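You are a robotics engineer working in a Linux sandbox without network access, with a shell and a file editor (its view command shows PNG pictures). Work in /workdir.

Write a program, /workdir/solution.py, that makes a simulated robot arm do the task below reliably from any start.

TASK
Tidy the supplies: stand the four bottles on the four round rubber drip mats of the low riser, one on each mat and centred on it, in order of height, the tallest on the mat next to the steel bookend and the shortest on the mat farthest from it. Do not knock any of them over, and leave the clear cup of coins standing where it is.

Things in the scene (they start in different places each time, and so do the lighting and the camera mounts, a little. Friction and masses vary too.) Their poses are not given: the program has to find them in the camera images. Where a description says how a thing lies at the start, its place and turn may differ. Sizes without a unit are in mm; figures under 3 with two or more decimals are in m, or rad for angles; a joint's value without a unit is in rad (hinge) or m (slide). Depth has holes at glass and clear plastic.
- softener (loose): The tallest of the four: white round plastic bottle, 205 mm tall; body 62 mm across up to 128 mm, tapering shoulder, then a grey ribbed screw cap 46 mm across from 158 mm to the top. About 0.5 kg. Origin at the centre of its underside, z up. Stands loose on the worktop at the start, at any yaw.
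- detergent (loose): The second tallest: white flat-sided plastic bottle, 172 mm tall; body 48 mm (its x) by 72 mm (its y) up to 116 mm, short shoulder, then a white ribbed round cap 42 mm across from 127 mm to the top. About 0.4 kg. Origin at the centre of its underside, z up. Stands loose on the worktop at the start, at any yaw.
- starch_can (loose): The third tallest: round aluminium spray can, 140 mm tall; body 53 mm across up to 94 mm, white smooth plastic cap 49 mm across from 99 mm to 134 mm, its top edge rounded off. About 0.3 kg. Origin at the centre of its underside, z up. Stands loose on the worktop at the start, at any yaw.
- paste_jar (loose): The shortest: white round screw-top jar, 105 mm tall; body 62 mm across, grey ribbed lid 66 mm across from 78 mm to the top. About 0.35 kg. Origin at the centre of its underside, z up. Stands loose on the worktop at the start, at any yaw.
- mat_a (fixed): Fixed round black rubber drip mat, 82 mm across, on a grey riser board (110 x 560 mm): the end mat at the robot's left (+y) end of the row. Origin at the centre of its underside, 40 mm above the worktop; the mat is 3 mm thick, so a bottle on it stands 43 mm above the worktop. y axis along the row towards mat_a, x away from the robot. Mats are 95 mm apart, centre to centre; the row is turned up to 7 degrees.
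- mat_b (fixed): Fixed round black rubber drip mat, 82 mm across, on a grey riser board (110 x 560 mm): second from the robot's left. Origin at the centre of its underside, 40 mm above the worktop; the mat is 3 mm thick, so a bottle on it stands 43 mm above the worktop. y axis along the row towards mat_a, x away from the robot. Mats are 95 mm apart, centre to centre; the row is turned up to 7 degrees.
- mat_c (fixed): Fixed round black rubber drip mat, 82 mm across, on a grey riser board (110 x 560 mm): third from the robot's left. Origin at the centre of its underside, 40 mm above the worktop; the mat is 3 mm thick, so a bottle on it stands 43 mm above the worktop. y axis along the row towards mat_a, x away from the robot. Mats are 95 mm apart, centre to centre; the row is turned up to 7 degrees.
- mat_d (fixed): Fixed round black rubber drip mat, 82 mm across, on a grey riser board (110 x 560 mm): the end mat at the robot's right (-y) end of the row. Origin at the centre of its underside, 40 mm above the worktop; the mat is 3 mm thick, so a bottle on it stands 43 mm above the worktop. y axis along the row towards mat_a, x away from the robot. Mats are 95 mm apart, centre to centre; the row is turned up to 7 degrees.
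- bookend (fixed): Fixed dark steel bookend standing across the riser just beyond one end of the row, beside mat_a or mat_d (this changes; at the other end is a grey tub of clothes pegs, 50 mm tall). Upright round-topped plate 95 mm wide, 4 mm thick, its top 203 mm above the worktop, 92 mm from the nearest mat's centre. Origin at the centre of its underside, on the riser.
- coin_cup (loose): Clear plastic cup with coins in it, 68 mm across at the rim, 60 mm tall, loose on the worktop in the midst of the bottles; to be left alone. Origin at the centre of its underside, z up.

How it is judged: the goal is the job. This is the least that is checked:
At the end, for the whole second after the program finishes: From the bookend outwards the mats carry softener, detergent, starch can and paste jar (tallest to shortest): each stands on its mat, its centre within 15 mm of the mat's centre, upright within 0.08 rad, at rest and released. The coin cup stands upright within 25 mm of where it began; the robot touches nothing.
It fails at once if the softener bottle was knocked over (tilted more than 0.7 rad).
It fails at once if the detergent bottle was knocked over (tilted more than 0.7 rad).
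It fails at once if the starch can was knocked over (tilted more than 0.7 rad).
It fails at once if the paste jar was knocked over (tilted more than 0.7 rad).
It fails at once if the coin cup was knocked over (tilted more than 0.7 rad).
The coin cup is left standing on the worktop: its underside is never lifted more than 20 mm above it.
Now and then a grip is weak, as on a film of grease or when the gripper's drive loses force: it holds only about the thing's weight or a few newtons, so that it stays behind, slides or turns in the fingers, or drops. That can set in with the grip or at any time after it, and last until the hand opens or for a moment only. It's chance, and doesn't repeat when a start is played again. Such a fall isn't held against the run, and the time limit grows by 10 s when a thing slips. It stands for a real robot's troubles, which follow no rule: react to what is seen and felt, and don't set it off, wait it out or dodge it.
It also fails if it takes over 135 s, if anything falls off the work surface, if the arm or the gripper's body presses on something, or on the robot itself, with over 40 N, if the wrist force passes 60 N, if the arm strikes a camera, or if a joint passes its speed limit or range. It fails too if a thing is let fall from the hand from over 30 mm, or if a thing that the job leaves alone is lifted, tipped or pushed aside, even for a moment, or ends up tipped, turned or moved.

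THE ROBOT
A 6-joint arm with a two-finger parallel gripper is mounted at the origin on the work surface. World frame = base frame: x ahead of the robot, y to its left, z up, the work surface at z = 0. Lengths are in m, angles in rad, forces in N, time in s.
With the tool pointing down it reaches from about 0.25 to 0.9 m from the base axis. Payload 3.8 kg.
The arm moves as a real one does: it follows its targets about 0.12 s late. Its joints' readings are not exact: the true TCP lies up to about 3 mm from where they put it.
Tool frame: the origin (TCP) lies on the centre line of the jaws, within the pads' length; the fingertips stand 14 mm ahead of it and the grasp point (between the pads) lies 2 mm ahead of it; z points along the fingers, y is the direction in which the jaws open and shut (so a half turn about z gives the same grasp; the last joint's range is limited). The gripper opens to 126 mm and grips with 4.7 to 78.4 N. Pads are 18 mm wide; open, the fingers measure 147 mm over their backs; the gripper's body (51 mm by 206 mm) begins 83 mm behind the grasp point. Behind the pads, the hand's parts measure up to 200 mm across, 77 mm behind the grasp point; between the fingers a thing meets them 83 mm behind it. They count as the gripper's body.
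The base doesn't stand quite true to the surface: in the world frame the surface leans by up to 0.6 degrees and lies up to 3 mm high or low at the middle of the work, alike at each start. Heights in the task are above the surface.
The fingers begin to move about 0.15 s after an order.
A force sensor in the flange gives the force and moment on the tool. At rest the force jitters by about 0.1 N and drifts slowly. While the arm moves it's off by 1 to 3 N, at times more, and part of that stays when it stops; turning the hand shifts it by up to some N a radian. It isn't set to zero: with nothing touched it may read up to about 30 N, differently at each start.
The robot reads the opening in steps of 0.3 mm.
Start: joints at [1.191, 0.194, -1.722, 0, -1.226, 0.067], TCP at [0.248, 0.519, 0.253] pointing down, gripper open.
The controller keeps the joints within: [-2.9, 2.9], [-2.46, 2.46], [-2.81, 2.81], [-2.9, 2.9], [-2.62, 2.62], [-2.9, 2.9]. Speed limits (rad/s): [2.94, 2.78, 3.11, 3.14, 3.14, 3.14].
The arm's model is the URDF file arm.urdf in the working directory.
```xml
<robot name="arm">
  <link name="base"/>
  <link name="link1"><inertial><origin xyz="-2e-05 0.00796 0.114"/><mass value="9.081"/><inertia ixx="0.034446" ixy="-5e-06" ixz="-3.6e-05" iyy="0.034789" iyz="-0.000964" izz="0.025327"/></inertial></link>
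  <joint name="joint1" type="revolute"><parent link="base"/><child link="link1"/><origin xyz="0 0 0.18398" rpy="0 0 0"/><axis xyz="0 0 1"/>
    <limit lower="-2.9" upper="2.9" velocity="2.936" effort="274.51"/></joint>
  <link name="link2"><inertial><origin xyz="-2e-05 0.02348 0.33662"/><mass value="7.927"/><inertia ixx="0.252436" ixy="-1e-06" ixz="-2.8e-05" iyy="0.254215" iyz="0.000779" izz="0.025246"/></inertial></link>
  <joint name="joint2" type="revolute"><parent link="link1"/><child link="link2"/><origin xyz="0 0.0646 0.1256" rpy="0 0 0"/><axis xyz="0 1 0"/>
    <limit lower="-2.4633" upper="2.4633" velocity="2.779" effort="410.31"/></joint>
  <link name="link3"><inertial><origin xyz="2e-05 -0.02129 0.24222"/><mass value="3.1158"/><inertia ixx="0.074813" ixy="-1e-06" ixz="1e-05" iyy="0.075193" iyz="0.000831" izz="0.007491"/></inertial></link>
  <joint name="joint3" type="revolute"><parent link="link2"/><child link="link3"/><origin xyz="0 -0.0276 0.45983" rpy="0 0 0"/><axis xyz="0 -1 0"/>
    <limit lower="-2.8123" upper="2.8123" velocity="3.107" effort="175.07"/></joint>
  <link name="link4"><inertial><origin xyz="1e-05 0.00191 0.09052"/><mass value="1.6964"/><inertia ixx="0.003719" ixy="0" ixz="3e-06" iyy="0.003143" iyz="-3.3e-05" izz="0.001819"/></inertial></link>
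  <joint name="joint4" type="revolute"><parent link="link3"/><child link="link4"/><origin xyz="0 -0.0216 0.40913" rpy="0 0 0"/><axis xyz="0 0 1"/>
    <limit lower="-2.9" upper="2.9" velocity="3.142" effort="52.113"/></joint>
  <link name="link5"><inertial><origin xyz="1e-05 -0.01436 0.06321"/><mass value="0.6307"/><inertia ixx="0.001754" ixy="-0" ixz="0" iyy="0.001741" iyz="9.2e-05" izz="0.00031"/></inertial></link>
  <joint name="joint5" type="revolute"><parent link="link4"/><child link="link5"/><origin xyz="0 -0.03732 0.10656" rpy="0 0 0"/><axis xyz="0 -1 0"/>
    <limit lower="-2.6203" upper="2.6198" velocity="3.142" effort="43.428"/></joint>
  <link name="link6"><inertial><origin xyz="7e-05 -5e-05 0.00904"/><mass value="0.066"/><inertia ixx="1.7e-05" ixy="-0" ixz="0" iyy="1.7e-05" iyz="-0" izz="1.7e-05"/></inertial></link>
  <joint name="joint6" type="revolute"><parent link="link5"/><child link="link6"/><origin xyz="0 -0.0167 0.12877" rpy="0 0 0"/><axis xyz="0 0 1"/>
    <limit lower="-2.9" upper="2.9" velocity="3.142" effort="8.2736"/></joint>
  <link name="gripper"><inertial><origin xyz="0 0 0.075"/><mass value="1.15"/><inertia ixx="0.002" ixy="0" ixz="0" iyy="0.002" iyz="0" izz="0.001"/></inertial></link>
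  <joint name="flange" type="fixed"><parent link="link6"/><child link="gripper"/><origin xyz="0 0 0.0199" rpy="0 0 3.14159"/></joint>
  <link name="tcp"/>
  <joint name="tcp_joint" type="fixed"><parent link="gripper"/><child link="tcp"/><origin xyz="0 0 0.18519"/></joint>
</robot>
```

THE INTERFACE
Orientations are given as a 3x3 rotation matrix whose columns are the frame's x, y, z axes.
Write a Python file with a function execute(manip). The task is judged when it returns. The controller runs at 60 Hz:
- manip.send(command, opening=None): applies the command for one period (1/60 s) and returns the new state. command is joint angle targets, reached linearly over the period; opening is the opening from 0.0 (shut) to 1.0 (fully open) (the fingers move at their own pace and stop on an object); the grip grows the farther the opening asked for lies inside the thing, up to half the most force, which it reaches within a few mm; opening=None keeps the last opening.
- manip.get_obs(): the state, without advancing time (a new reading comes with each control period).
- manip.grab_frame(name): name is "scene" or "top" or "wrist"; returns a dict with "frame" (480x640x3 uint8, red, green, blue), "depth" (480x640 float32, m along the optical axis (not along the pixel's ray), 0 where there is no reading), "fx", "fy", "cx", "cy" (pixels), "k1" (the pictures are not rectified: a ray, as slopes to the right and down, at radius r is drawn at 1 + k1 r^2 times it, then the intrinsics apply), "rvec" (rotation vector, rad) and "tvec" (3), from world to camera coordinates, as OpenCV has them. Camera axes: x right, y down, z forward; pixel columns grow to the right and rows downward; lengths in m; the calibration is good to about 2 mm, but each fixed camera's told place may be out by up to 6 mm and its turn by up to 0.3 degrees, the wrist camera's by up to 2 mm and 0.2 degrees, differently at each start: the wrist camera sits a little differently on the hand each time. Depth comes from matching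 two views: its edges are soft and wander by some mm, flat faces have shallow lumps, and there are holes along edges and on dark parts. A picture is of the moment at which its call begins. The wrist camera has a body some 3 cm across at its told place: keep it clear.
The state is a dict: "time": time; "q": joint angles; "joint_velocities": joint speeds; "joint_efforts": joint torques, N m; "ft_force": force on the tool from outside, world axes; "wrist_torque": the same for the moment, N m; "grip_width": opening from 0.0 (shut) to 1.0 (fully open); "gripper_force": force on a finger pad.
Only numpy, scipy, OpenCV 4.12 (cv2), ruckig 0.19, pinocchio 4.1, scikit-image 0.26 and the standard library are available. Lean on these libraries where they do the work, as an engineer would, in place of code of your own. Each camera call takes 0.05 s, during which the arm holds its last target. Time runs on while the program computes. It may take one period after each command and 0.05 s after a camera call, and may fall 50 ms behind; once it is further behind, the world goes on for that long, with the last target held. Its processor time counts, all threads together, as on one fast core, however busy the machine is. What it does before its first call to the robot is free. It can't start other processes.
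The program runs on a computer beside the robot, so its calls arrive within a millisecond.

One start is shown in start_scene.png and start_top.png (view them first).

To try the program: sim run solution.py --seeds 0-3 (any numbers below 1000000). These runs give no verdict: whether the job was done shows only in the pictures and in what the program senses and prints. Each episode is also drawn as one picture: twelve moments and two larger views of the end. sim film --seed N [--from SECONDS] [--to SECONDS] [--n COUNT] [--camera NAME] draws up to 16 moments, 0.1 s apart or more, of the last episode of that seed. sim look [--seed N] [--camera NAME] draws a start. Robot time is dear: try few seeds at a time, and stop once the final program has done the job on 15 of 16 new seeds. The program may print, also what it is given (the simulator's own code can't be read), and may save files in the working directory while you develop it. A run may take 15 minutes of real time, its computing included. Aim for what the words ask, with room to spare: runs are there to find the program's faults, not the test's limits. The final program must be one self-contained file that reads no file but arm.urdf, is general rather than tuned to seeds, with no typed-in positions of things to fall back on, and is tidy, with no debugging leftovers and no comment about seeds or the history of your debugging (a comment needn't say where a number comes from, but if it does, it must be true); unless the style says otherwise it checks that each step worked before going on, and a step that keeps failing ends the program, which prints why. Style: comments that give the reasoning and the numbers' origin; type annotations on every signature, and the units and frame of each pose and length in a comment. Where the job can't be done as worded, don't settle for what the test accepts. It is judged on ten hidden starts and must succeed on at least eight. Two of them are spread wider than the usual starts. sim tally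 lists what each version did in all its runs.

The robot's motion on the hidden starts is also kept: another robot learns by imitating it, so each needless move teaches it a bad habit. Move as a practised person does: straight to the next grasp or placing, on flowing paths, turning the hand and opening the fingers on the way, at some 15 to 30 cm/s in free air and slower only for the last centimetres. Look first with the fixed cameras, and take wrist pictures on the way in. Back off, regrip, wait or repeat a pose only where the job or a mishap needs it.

View /workdir/start_scene.png

View /workdir/start_top.png

```bash
cd /workdir; ls -la; cat arm.urdf | head -50; sim --help; nproc; python3 -V
```

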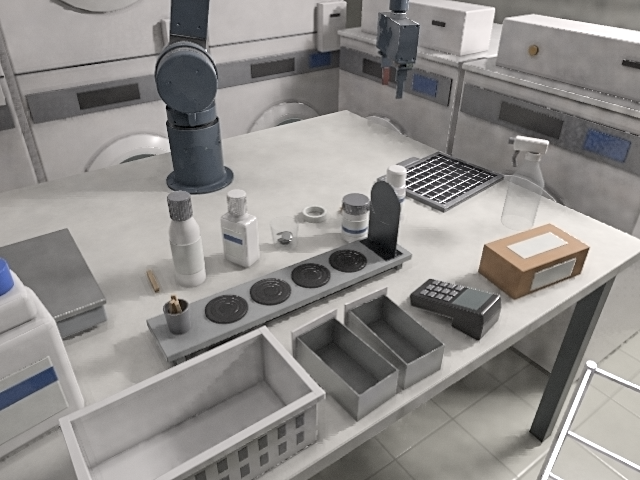

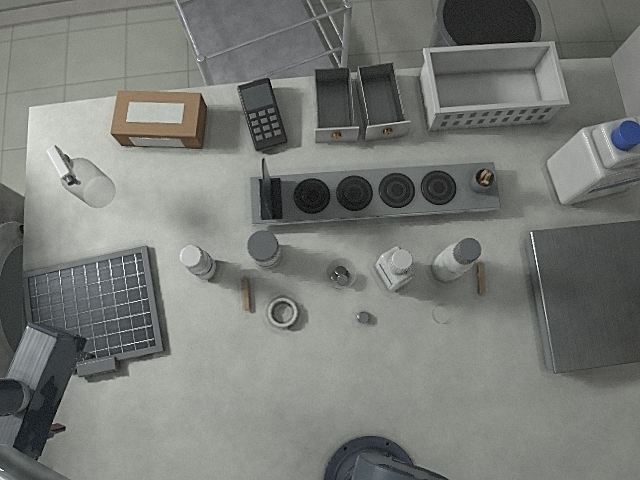

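```text
total 888
drwxr-xr-x  3 agent agent   4096 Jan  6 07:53 .
drwxr-xr-x 23 root  root    4096 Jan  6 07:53 ..
-rw-r--r--  1 agent agent   3054 Jan  1  1970 arm.urdf
drwxr-xr-x  2 agent agent   4096 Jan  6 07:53 pics
-rw-r--r--  1 agent agent 427133 Jan  1  1970 start_scene.png
-rw-r--r--  1 agent agent 461352 Jan  1  1970 start_top.png
<robot name="arm">
  <link name="base"/>
  <link name="link1"><inertial><origin xyz="-2e-05 0.00796 0.114"/><mass value="9.081"/><inertia ixx="0.034446" ixy="-5e-06" ixz="-3.6e-05" iyy="0.034789" iyz="-0.000964" izz="0.025327"/></inertial></link>
  <joint name="joint1" type="revolute"><parent link="base"/><child link="link1"/><origin xyz="0 0 0.18398" rpy="0 0 0"/><axis xyz="0 0 1"/>
    <limit lower="-2.9" upper="2.9" velocity="2.936" effort="274.51"/></joint>
  <link name="link2"><inertial><origin xyz="-2e-05 0.02348 0.33662"/><mass value="7.927"/><inertia ixx="0.252436" ixy="-1e-06" ixz="-2.8e-05" iyy="0.254215" iyz="0.000779" izz="0.025246"/></inertial></link>
  <joint name="joint2" type="revolute"><parent link="link1"/><child link="link2"/><origin xyz="0 0.0646 0.1256" rpy="0 0 0"/><axis xyz="0 1 0"/>
    <limit lower="-2.4633" upper="2.4633" velocity="2.779" effort="410.31"/></joint>
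  <link name="link3"><inertial><origin xyz="2e-05 -0.02129 0.24222"/><mass value="3.1158"/><inertia ixx="0.074813" ixy="-1e-06" ixz="1e-05" iyy="0.075193" iyz="0.000831" izz="0.007491"/></inertial></link>
  <joint name="joint3" type="revolute"><parent link="link2"/><child link="link3"/><origin xyz="0 -0.0276 0.45983" rpy="0 0 0"/><axis xyz="0 -1 0"/>
    <limit lower="-2.8123" upper="2.8123" velocity="3.107" effort="175.07"/></joint>
  <link name="link4"><inertial><origin xyz="1e-05 0.00191 0.09052"/><mass value="1.6964"/><inertia ixx="0.003719" ixy="0" ixz="3e-06" iyy="0.003143" iyz="-3.3e-05" izz="0.001819"/></inertial></link>
  <joint name="joint4" type="revolute"><parent link="link3"/><child link="link4"/><origin xyz="0 -0.0216 0.40913" rpy="0 0 0"/><axis xyz="0 0 1"/>
    <limit lower="-2.9" upper="2.9" velocity="3.142" effort="52.113"/></joint>
  <link name="link5"><inertial><origin xyz="1e-05 -0.01436 0.06321"/><mass value="0.6307"/><inertia ixx="0.001754" ixy="-0" ixz="0" iyy="0.001741" iyz="9.2e-05" izz="0.00031"/></inertial></link>
  <joint name="joint5" type="revolute"><parent link="link4"/><child link="link5"/><origin xyz="0 -0.03732 0.10656" rpy="0 0 0"/><axis xyz="0 -1 0"/>
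    <limit lower="-2.6203" upper="2.6198" velocity="3.142" effort="43.428"/></joint>
  <link name="link6"><inertial><origin xyz="7e-05 -5e-05 0.00904"/><mass value="0.066"/><inertia ixx="1.7e-05" ixy="-0" ixz="0" iyy="1.7e-05" iyz="-0" izz="1.7e-05"/></inertial></link>
  <joint name="joint6" type="revolute"><parent link="link5"/><child link="link6"/><origin xyz="0 -0.0167 0.12877" rpy="0 0 0"/><axis xyz="0 0 1"/>
    <limit lower="-2.9" upper="2.9" velocity="3.142" effort="8.2736"/></joint>
  <link name="gripper"><inertial><origin xyz="0 0 0.075"/><mass value="1.15"/><inertia ixx="0.002" ixy="0" ixz="0" iyy="0.002" iyz="0" izz="0.001"/></inertial></link>
  <joint name="flange" type="fixed"><parent link="link6"/><child link="gripper"/><origin xyz="0 0 0.0199" rpy="0 0 3.14159"/></joint>
  <link name="tcp"/>
  <joint name="tcp_joint" type="fixed"><parent link="gripper"/><child link="tcp"/><origin xyz="0 0 0.18519"/></joint>
</robot>usage: sim [-h] {run,look,film,tally} ...

positional arguments:
  {run,look,film,tally}

options:
  -h, --help            show this help message and exit
4
Python 3.13.15
```

```bash
cd /workdir; for c in run look film tally; do sim $c --help; done; ls pics; sim tally; python3 -c "import matplotlib; print('mpl')"; python3 -c "import pinocchio, ruckig, cv2; print('ok')"
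```

```bash
cd /workdir; for s in 1 2 3 4 5 6; do sim look --seed $s --camera top; done; ls pics
```

```text
usage: sim run [-h] [--seeds SEEDS] [--film] program

positional arguments:
  program

options:
  -h, --help     show this help message and exit
  --seeds SEEDS
  --film
usage: sim look [-h] [--seed SEED] [--camera CAMERA]

options:
  -h, --help       show this help message and exit
  --seed SEED
  --camera CAMERA
usage: sim film [-h] [--seed SEED] [--from START] [--to STOP] [--n N]
                [--camera CAMERA]

options:
  -h, --help       show this help message and exit
  --seed SEED
  --from START
  --to STOP
  --n N
  --camera CAMERA
usage: sim tally [-h] [program]

positional arguments:
  program

options:
  -h, --help  show this help message and exit
no runs yet
ok
Traceback (most recent call last):
  File "<string>", line 1, in <module>
    import matplotlib; print('mpl')
    ^^^^^^^^^^^^^^^^^
ModuleNotFoundError: No module named 'matplotlib'
```

```text
picture: /workdir/pics/look_1.png
picture: /workdir/pics/look_2.png
picture: /workdir/pics/look_3.png
picture: /workdir/pics/look_4.png
picture: /workdir/pics/look_5.png
picture: /workdir/pics/look_6.png
look_1.png
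look_2.png
look_3.png
look_4.png
look_5.png
look_6.png
```

```bash
cd /workdir; python3 -c "
import cv2,numpy as np
im=[cv2.imread(f'pics/look_{i}.png') for i in range(1,7)]
print(im[0].shape)
cv2.imwrite('pics/m.png',np.vstack([np.hstack(im[:3]),np.hstack(im[3:])]))"
```

View /workdir/pics/m.png

```text
(480, 640, 3)
```

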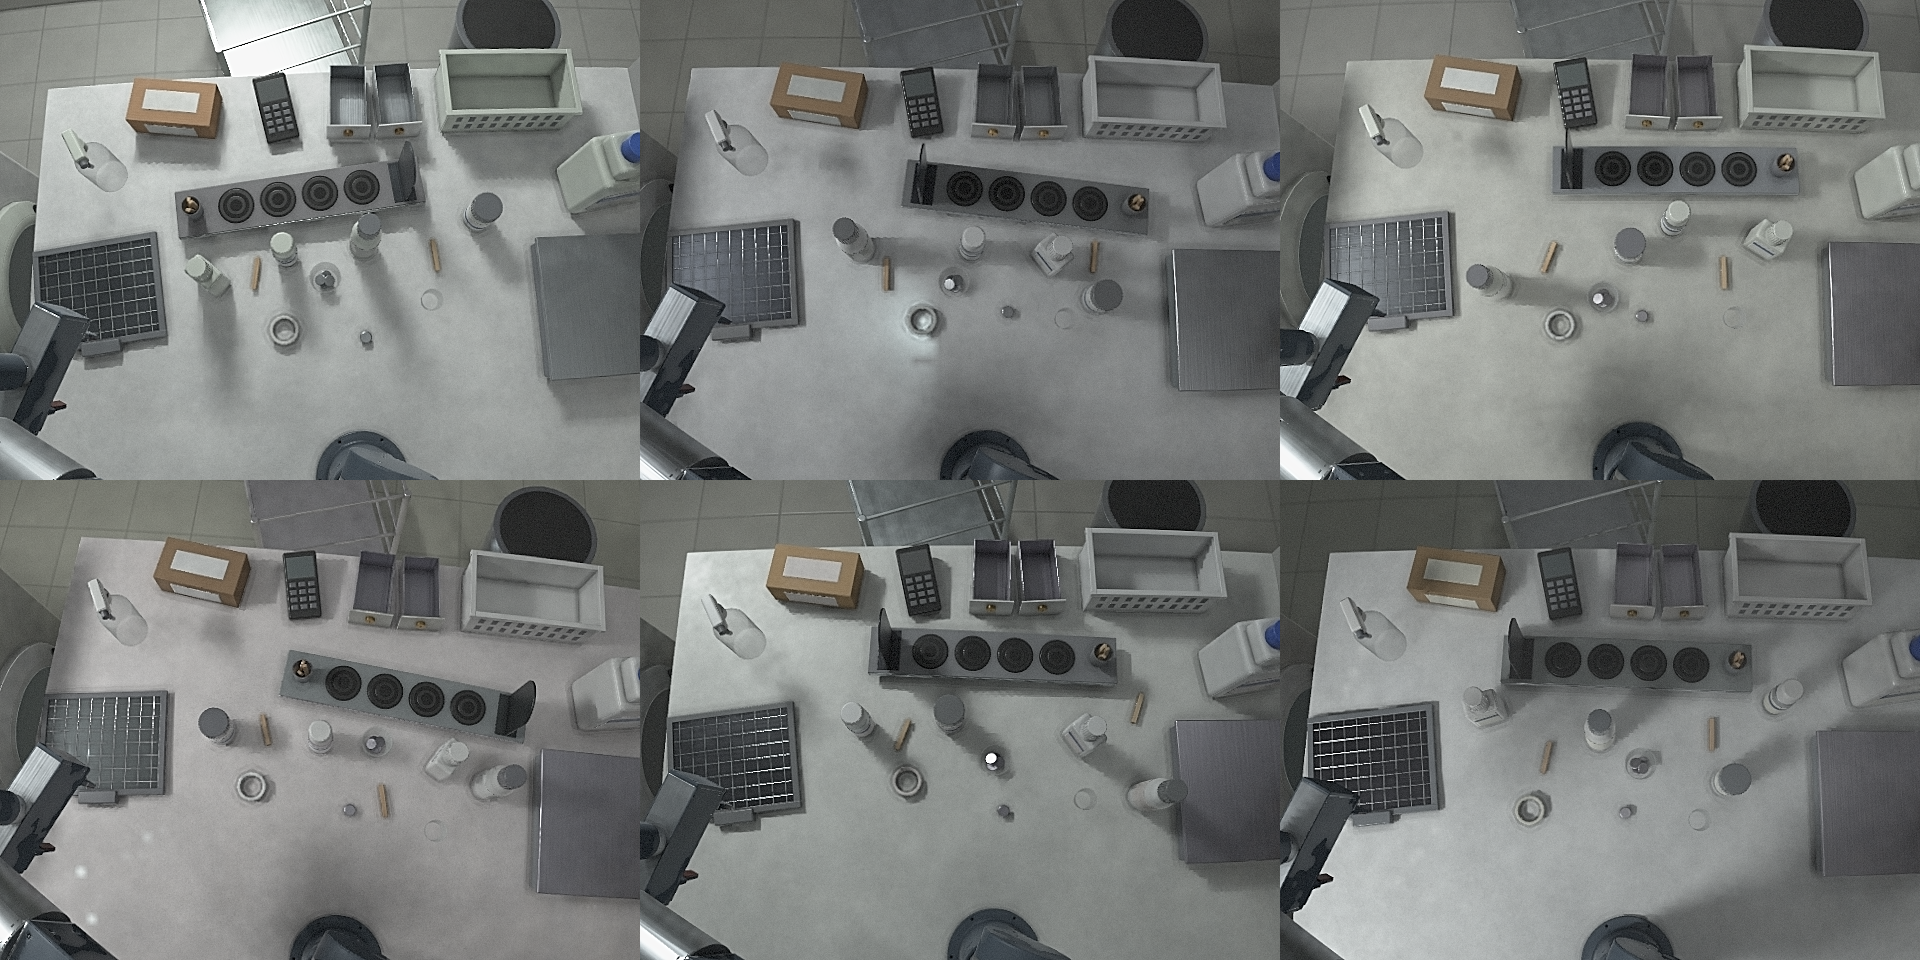

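```bash
cd /workdir; mkdir -p data; cat > cap.py <<'E'
import pickle, os, numpy as np
def execute(manip):
    o=manip.get_obs()
    d={n:manip.grab_frame(n) for n in ("top","scene","wrist")}
    d['top2']=manip.grab_frame('top')
    d['obs']=o
    import hashlib
    h=hashlib.md5(np.asarray(d['top']['tvec']).tobytes()).hexdigest()[:6]
    pickle.dump(d,open(f'data/cap_{h}.pkl','wb'))
    print(h,o)
    for n in ("top","scene","wrist"): print(n,{k:v for k,v in d[n].items() if k not in('frame','depth')})
E
sim run cap.py --seeds 1-6; ls data pics
```

```text
seed 1: ran (1.65 s, 0.15 s of it while the program computed)
  peaks (forces smoothed over 0.04 s; joint_speed as a share of its limit): {'wrist_N': 0.04, 'joint_speed': 0.0}
  printed:
    f0d246 {'time': 0.0, 'q': array([ 1.19119932e+00,  1.94213502e-01, -1.72382678e+00,  7.02043046e-05,
           -1.22569821e+00,  6.72037779e-02]), 'joint_velocities': array([-0.0005404 ,  0.00078474, -0.0031084 , -0.00023341,  0.00404672,
            0.00349523]), 'joint_efforts': array([ 1.21664831e-01, -3.39626104e+01,  2.34916840e+01, -8.85288328e-01,
            1.39761325e-02,  1.28386691e-02]), 'ft_force': array([  1.62545282, -10.61091011,  -4.78097432]), 'wrist_torque': array([-0.10612907,  0.05035964, -0.13593554]), 'gripper_force': 0.0, 'grip_width': 1.0009511731135068}
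    top {'fx': 538.6655090238322, 'fy': 538.6655090238322, 'cx': 323.82815869603314, 'cy': 246.39246861056162, 'k1': -0.12101658460012252, 'rvec': array([ 2.06915748, -2.15742056,  0.22008348]), 'tvec': array([0.09004758, 0.48897824, 1.12267379])}
    scene {'fx': 505.1685757072387, 'fy': 505.1685757072387, 'cx': 311.02229519749045, 'cy': 232.34189403856658, 'k1': -0.02310439627067308, 'rvec': array([ 1.91732329,  0.97478026, -0.55300568]), 'tvec': array([-0.34843408, -0.13409648,  1.49600674])}
    wrist {'fx': 424.498024536241, 'fy': 424.498024536241, 'cx': 312.3628759560441, 'cy': 246.12302294481162, 'k1': 0.008702137121441227, 'rvec': array([-2.83608253,  0.64555399,  0.07643594]), 'tvec': array([-0.01378006,  0.52716423,  0.55578836])}
seed 2: ran (1.72 s, 0.22 s of it while the program computed)
  peaks (forces smoothed over 0.04 s; joint_speed as a share of its limit): {'wrist_N': 0.04, 'joint_speed': 0.0}
  printed:
    bb2113 {'time': 0.0, 'q': array([ 1.19120945e+00,  1.94213760e-01, -1.72382194e+00,  7.69965758e-05,
           -1.22570640e+00,  6.72098183e-02]), 'joint_velocities': array([-0.00099104, -0.00147149,  0.00227551,  0.00122083,  0.00229571,
           -0.0023151 ]), 'joint_efforts': array([ 1.18721970e-01, -3.39747743e+01,  2.34843150e+01, -8.87612728e-01,
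           -2.05170155e-05, -9.95184143e-03]), 'ft_force': array([ -0.43453062,  -3.99496006, -15.92153391]), 'wrist_torque': array([ 0.15813105,  0.20607294, -0.05487864]), 'gripper_force': 0.0, 'grip_width': 1.0009511731135068}
    top {'fx': 538.6655090238322, 'fy': 538.6655090238322, 'cx': 323.82815869603314, 'cy': 246.39246861056162, 'k1': -0.12101658460012252, 'rvec': array([ 2.14926533, -2.11136378,  0.25029732]), 'tvec': array([0.04774179, 0.50055324, 1.12964537])}
    scene {'fx': 505.1685757072387, 'fy': 505.1685757072387, 'cx': 311.02229519749045, 'cy': 232.34189403856658, 'k1': -0.02310439627067308, 'rvec': array([ 1.94575435,  0.99961789, -0.58545789]), 'tvec': array([-0.3275966 , -0.15088661,  1.51442968])}
    wrist {'fx': 424.498024536241, 'fy': 424.498024536241, 'cx': 312.3628759560441, 'cy': 246.12302294481162, 'k1': 0.008702137121441227, 'rvec': array([-2.83608255,  0.64555425,  0.07643598]), 'tvec': array([-0.01378042,  0.52716251,  0.55578948])}
seed 3: ran (1.64 s, 0.14 s of it while the program computed)
  peaks (forces smoothed over 0.04 s; joint_speed as a share of its limit): {'wrist_N': 0.04, 'joint_speed': 0.0}
  printed:
    d85bc3 {'time': 0.0, 'q': array([ 1.19120215e+00,  1.94212405e-01, -1.72382946e+00,  7.61409486e-05,
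           -1.22568808e+00,  6.71998108e-02]), 'joint_velocities': array([-0.00158617,  0.00195328,  0.00037297,  0.00194018, -0.00060785,
           -0.00146647]), 'joint_efforts': array([ 1.07172391e-01, -3.39952107e+01,  2.34812061e+01, -8.72131239e-01,
            6.49123808e-03, -1.99062033e-03]), 'ft_force': array([5.24233624, 0.02827151, 0.58596029]), 'wrist_torque': array([-0.002036  , -0.06918346, -0.02902705]), 'gripper_force': 0.0, 'grip_width': 1.0009511731135068}
    top {'fx': 538.6655090238322, 'fy': 538.6655090238322, 'cx': 323.82815869603314, 'cy': 246.39246861056162, 'k1': -0.12101658460012252, 'rvec': array([ 2.1560707 , -2.10671664,  0.18086389]), 'tvec': array([0.06970713, 0.47957557, 1.14052742])}
    scene {'fx': 505.1685757072387, 'fy': 505.1685757072387, 'cx': 311.02229519749045, 'cy': 232.34189403856658, 'k1': -0.02310439627067308, 'rvec': array([ 1.94066996,  1.00395435, -0.56866364]), 'tvec': array([-0.32789939, -0.15889123,  1.51860923])}
    wrist {'fx': 424.498024536241, 'fy': 424.498024536241, 'cx': 312.3628759560441, 'cy': 246.12302294481162, 'k1': 0.008702137121441227, 'rvec': array([-2.83608225,  0.64555407,  0.0764359 ]), 'tvec': array([-0.01378099,  0.52716384,  0.55578802])}
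seed 4: ran (1.5 s)
  peaks (forces smoothed over 0.04 s; joint_speed as a share of its limit): {'wrist_N': 0.04, 'joint_speed': 0.0}
  printed:
    27e137 {'time': 0.0, 'q': array([ 1.19120109e+00,  1.94213819e-01, -1.72382407e+00,  8.21780456e-05,
           -1.22569664e+00,  6.71992975e-02]), 'joint_velocities': array([-0.00024345,  0.00100344, -0.00105039, -0.00169606, -0.00156187,
            0.0012017 ]), 'joint_efforts': array([ 1.16315417e-01, -3.39854811e+01,  2.34811443e+01, -8.82140437e-01,
           -1.23614295e-02, -7.56302015e-03]), 'ft_force': array([-13.10296128,  -1.14079847,  -3.93764415]), 'wrist_torque': array([ 0.01192979,  0.40386384, -0.14404255]), 'gripper_force': 0.0, 'grip_width': 1.0009511731135068}
    top {'fx': 538.6655090238322, 'fy': 538.6655090238322, 'cx': 323.82815869603314, 'cy': 246.39246861056162, 'k1': -0.12101658460012252, 'rvec': array([ 2.20919722, -2.01177633,  0.22037005]), 'tvec': array([0.02712407, 0.4997994 , 1.12433476])}
    scene {'fx': 505.1685757072387, 'fy': 505.1685757072387, 'cx': 311.02229519749045, 'cy': 232.34189403856658, 'k1': -0.02310439627067308, 'rvec': array([ 1.92044786,  0.99746987, -0.58556604]), 'tvec': array([-0.33603071, -0.11624952,  1.51008449])}
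    wrist {'fx': 424.498024536241, 'fy': 424.498024536241, 'cx': 312.3628759560441, 'cy': 246.12302294481162, 'k1': 0.008702137121441227, 'rvec': array([-2.83608231,  0.64555432,  0.07643618]), 'tvec': array([-0.01377923,  0.52716455,  0.55578845])}
seed 5: ran (1.5 s)
  peaks (forces smoothed over 0.04 s; joint_speed as a share of its limit): {'wrist_N': 0.04, 'joint_speed': 0.0}
  printed:
    357b30 {'time': 0.0, 'q': array([ 1.19120272e+00,  1.94205836e-01, -1.72382602e+00,  6.46592307e-05,
           -1.22569521e+00,  6.71898371e-02]), 'joint_velocities': array([ 0.00113346,  0.00396156, -0.0017843 , -0.00330839,  0.00121979,
            0.00028527]), 'joint_efforts': array([ 1.17680370e-01, -3.40107723e+01,  2.34673227e+01, -8.75780209e-01,
           -1.60650984e-02,  6.41273014e-03]), 'ft_force': array([  2.49845856, -13.00631708,  -2.55556697]), 'wrist_torque': array([-0.78965242, -0.2590325 ,  0.53801817]), 'gripper_force': 0.0, 'grip_width': 1.0009511731135068}
    top {'fx': 538.6655090238322, 'fy': 538.6655090238322, 'cx': 323.82815869603314, 'cy': 246.39246861056162, 'k1': -0.12101658460012252, 'rvec': array([ 2.11588247, -2.14528879,  0.23336787]), 'tvec': array([0.06489519, 0.4859174 , 1.11931055])}
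    scene {'fx': 505.1685757072387, 'fy': 505.1685757072387, 'cx': 311.02229519749045, 'cy': 232.34189403856658, 'k1': -0.02310439627067308, 'rvec': array([ 1.92174408,  1.00389414, -0.54730392]), 'tvec': array([-0.3404332 , -0.14335511,  1.50731077])}
    wrist {'fx': 424.498024536241, 'fy': 424.498024536241, 'cx': 312.3628759560441, 'cy': 246.12302294481162, 'k1': 0.008702137121441227, 'rvec': array([-2.83608231,  0.64555432,  0.07643618]), 'tvec': array([-0.01378101,  0.52716246,  0.55578902])}
seed 6: ran (1.5 s)
  peaks (forces smoothed over 0.04 s; joint_speed as a share of its limit): {'wrist_N': 0.04, 'joint_speed': 0.0}
  printed:
    94a5c0 {'time': 0.0, 'q': array([ 1.19119111e+00,  1.94204599e-01, -1.72382629e+00,  7.29109052e-05,
           -1.22570891e+00,  6.72085187e-02]), 'joint_velocities': array([-0.00180206,  0.00326336,  0.00024371, -0.0019814 , -0.00105168,
            0.0014713 ]), 'joint_efforts': array([ 1.12024426e-01, -3.39869375e+01,  2.34834019e+01, -8.69208730e-01,
            1.31859491e-02,  6.15879051e-03]), 'ft_force': array([-5.74363574, 14.7557117 ,  1.63574471]), 'wrist_torque': array([0.38063317, 0.1361509 , 0.05279165]), 'gripper_force': 0.0, 'grip_width': 1.0009511731135068}
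    top {'fx': 538.6655090238322, 'fy': 538.6655090238322, 'cx': 323.82815869603314, 'cy': 246.39246861056162, 'k1': -0.12101658460012252, 'rvec': array([ 2.14492669, -2.11610287,  0.20366822]), 'tvec': array([0.04625038, 0.50098344, 1.12135653])}
    scene {'fx': 505.1685757072387, 'fy': 505.1685757072387, 'cx': 311.02229519749045, 'cy': 232.34189403856658, 'k1': -0.02310439627067308, 'rvec': array([ 1.93573393,  0.99184389, -0.55445456]), 'tvec': array([-0.34494041, -0.13612497,  1.50365901])}
    wrist {'fx': 424.498024536241, 'fy': 424.498024536241, 'cx': 312.3628759560441, 'cy': 246.12302294481162, 'k1': 0.008702137121441227, 'rvec': array([-2.83608231,  0.64555432,  0.07643618]), 'tvec': array([-0.01378007,  0.52716424,  0.55578816])}
6 run
data:
cap_27e137.pkl
cap_357b30.pkl
cap_94a5c0.pkl
cap_bb2113.pkl
cap_d85bc3.pkl
cap_f0d246.pkl

pics:
look_1.png
look_2.png
look_3.png
look_4.png
look_5.png
look_6.png
m.png
```

```bash
cd /workdir; cat > u.py <<'E'
import pickle,numpy as np,cv2,pinocchio as pin
names=dict(zip(range(1,7),'f0d246 bb2113 d85bc3 27e137 357b30 94a5c0'.split()))
def load(s): return pickle.load(open(f'data/cap_{names[s]}.pkl','rb'))
def cloud(f):
    v,u=np.mgrid[:480,:640]
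    xd=(u-f['cx'])/f['fx'];yd=(v-f['cy'])/f['fy'];x,y=xd,yd
    for _ in range(8):
        s=1+f['k1']*(x*x+y*y);x=xd/s;y=yd/s
    R=cv2.Rodrigues(np.array(f['rvec']))[0];d=f['depth']
    P=(np.stack([x*d,y*d,d],-1)-f['tvec'])@R
    P[d==0]=np.nan
    return P
def zimg(f,lo=-0.02,hi=0.22):
    z=cloud(f)[...,2]
    im=cv2.applyColorMap(np.clip(np.nan_to_num((z-lo)/(hi-lo))*255,0,255).astype('uint8'),cv2.COLORMAP_TURBO);im[np.isnan(z)]=0
    return im
m=pin.buildModelFromUrdf('arm.urdf');dd=m.createData()
def fk(q):
    pin.framesForwardKinematics(m,dd,np.array(q));return dd.oMf[m.getFrameId('tcp')].homogeneous.copy()
E
python3 -c "
from u import *
np.set_printoptions(precision=4,suppress=True)
d=load(1)
cv2.imwrite('pics/m.png',np.vstack([np.hstack([d[n]['frame'][...,::-1] for n in ('top','scene','wrist')]),np.hstack([zimg(d[n]) for n in ('top','scene','wrist')])]))
T=fk(d['obs']['q']);print(T)
for n in ('top','scene','wrist'):
  f=d[n];R=cv2.Rodrigues(f['rvec'])[0];C=np.eye(4);C[:3,:3]=R.T;C[:3,3]=-R.T@f['tvec'];print(n,C)
print(np.linalg.inv(T)@C)
"
```

View /workdir/pics/m.png

```text
[[ 0.4321  0.9018 -0.0009  0.2482]
 [ 0.9018 -0.4321 -0.002   0.5179]
 [-0.0021  0.0001 -1.      0.2514]
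 [ 0.      0.      0.      1.    ]]
top [[-0.0415 -0.978   0.2043  0.2526]
 [-0.9991  0.0411 -0.0059  0.0765]
 [-0.0026 -0.2044 -0.9789  1.1991]
 [ 0.      0.      0.      1.    ]]
scene [[ 0.5912  0.4101 -0.6945  1.3   ]
 [ 0.8065 -0.296   0.5118 -0.5244]
 [ 0.0043 -0.8627 -0.5057  0.6423]
 [ 0.      0.      0.      1.    ]]
wrist [[ 0.9015 -0.4207 -0.1015  0.2906]
 [-0.4328 -0.8761 -0.2126  0.574 ]
 [ 0.0005  0.2356 -0.9719  0.416 ]
 [ 0.      0.      0.      1.    ]]
[[-0.0007 -0.9724 -0.2335  0.0687]
 [ 1.     -0.0008  0.0002  0.014 ]
 [-0.0004 -0.2335  0.9724 -0.1647]
 [ 0.      0.      0.      1.    ]]
```

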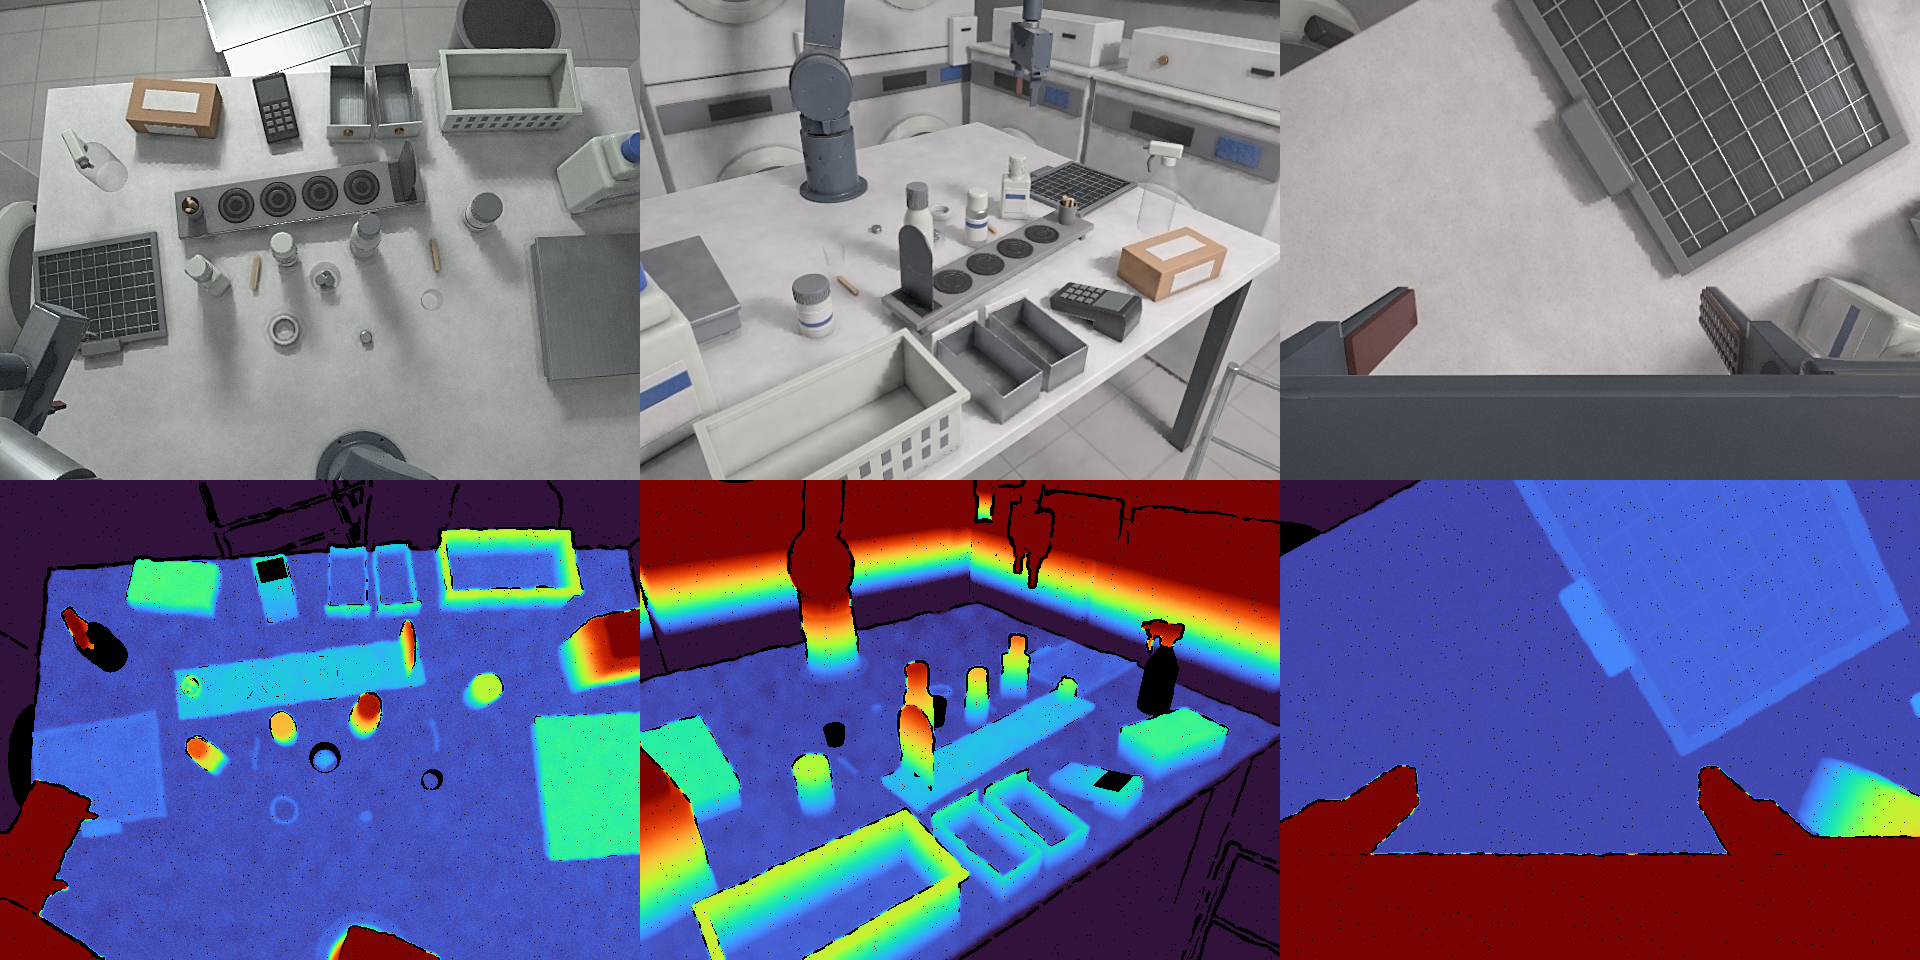

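```bash
cd /workdir; cat > a1.py <<'E'
from u import *
np.set_printoptions(precision=4,suppress=True,linewidth=150)
d=load(1);T=fk(d['obs']['q']);P=cloud(d['wrist']);Q=(P-T[:3,3])@T[:3,:3]
Q=Q.reshape(-1,3);Q=Q[Q[:,2]<0.03]
im=np.zeros((900,1500,3),'uint8');col=d['wrist']['frame'].reshape(-1,3)[((P-T[:3,3])@T[:3,:3]).reshape(-1,3)[:,2]<0.03][:,::-1]
im[:]=255
for a,off in((1,500),(0,1200)):
  u=(Q[:,a]*4000+off).astype(int).clip(0,1499);v=(Q[:,2]*4000+700).astype(int).clip(0,899);im[v,u]=col
for z in range(-160,40,20): cv2.putText(im,str(z),(0,700+z*4),0,.5,(0,0,255));cv2.line(im,(40,700+z*4),(1500,700+z*4),(200,200,255))
for y in range(-100,120,20): cv2.putText(im,str(y),(500+y*4,880),0,.5,(0,0,255))
for y in range(-40,60,20): cv2.putText(im,str(y),(1200+y*4,880),0,.5,(0,0,255))
cv2.imwrite('pics/m.png',im)
ims=[]
for s in range(1,7):
  d=load(s)
  for n in('top','scene','wrist'):
    P=cloud(d[n]).reshape(-1,3);k=(abs(P[:,2])<.02)&(P[:,0]>.15)&(P[:,0]<.8)&(abs(P[:,1])<.6)
    A=np.c_[P[k,0]-.5,P[k,1],np.ones(k.sum())];z=P[k,2];w=np.ones(len(z),bool)
    for t in(.008,.004,.003,.003): c=np.linalg.lstsq(A[w],z[w],rcond=None)[0];w=abs(A@c-z)<t
    print(s,n,c,np.std((A@c-z)[w]).round(4))
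  P=cloud(d['top']).reshape(-1,3);P=P[np.isfinite(P[:,0])];P=P[np.argsort(P[:,2])]
  H=np.zeros((400,600));i=((.9-P[:,0])/.002).astype(int);j=((.6-P[:,1])/.002).astype(int);k=(i>=0)&(i<400)&(j>=0)&(j<600);H[i[k],j[k]]=P[k,2]
  ims.append(cv2.applyColorMap(np.clip(H/.22*255,0,255).astype('uint8'),cv2.COLORMAP_TURBO))
cv2.imwrite('pics/m2.png',np.vstack([np.hstack(ims[:3]),np.hstack(ims[3:])]))
E
python3 a1.py
```

View /workdir/pics/m.png

View /workdir/pics/m2.png

```text
1 top [ 0.0006 -0.0013  0.0018] 0.0016
1 scene [ 0.0051 -0.0045 -0.0009] 0.0014
1 wrist [ 0.0233  0.0394 -0.0126] 0.0017
2 top [ 0.0052 -0.0061  0.0059] 0.0016
2 scene [ 0.0063 -0.0023  0.0023] 0.0015
2 wrist [ 0.0272  0.0352 -0.0098] 0.0017
3 top [ 0.002  -0.0097  0.0045] 0.0016
3 scene [ 0.007  -0.0091 -0.0009] 0.0015
3 wrist [ 0.0231  0.0386 -0.011 ] 0.0017
4 top [-0.     -0.007  -0.0002] 0.0016
4 scene [ 0.0019 -0.0063  0.0069] 0.0015
4 wrist [ 0.0246  0.038  -0.013 ] 0.0017
5 top [ 0.0021 -0.0058  0.0028] 0.0016
5 scene [ 0.003  -0.0091  0.0037] 0.0015
5 wrist [ 0.0262  0.0388 -0.0122] 0.0017
6 top [ 0.003  -0.0109  0.0048] 0.0016
6 scene [ 0.0068 -0.0074  0.0047] 0.0015
6 wrist [ 0.0251  0.0359 -0.0067] 0.0017
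```

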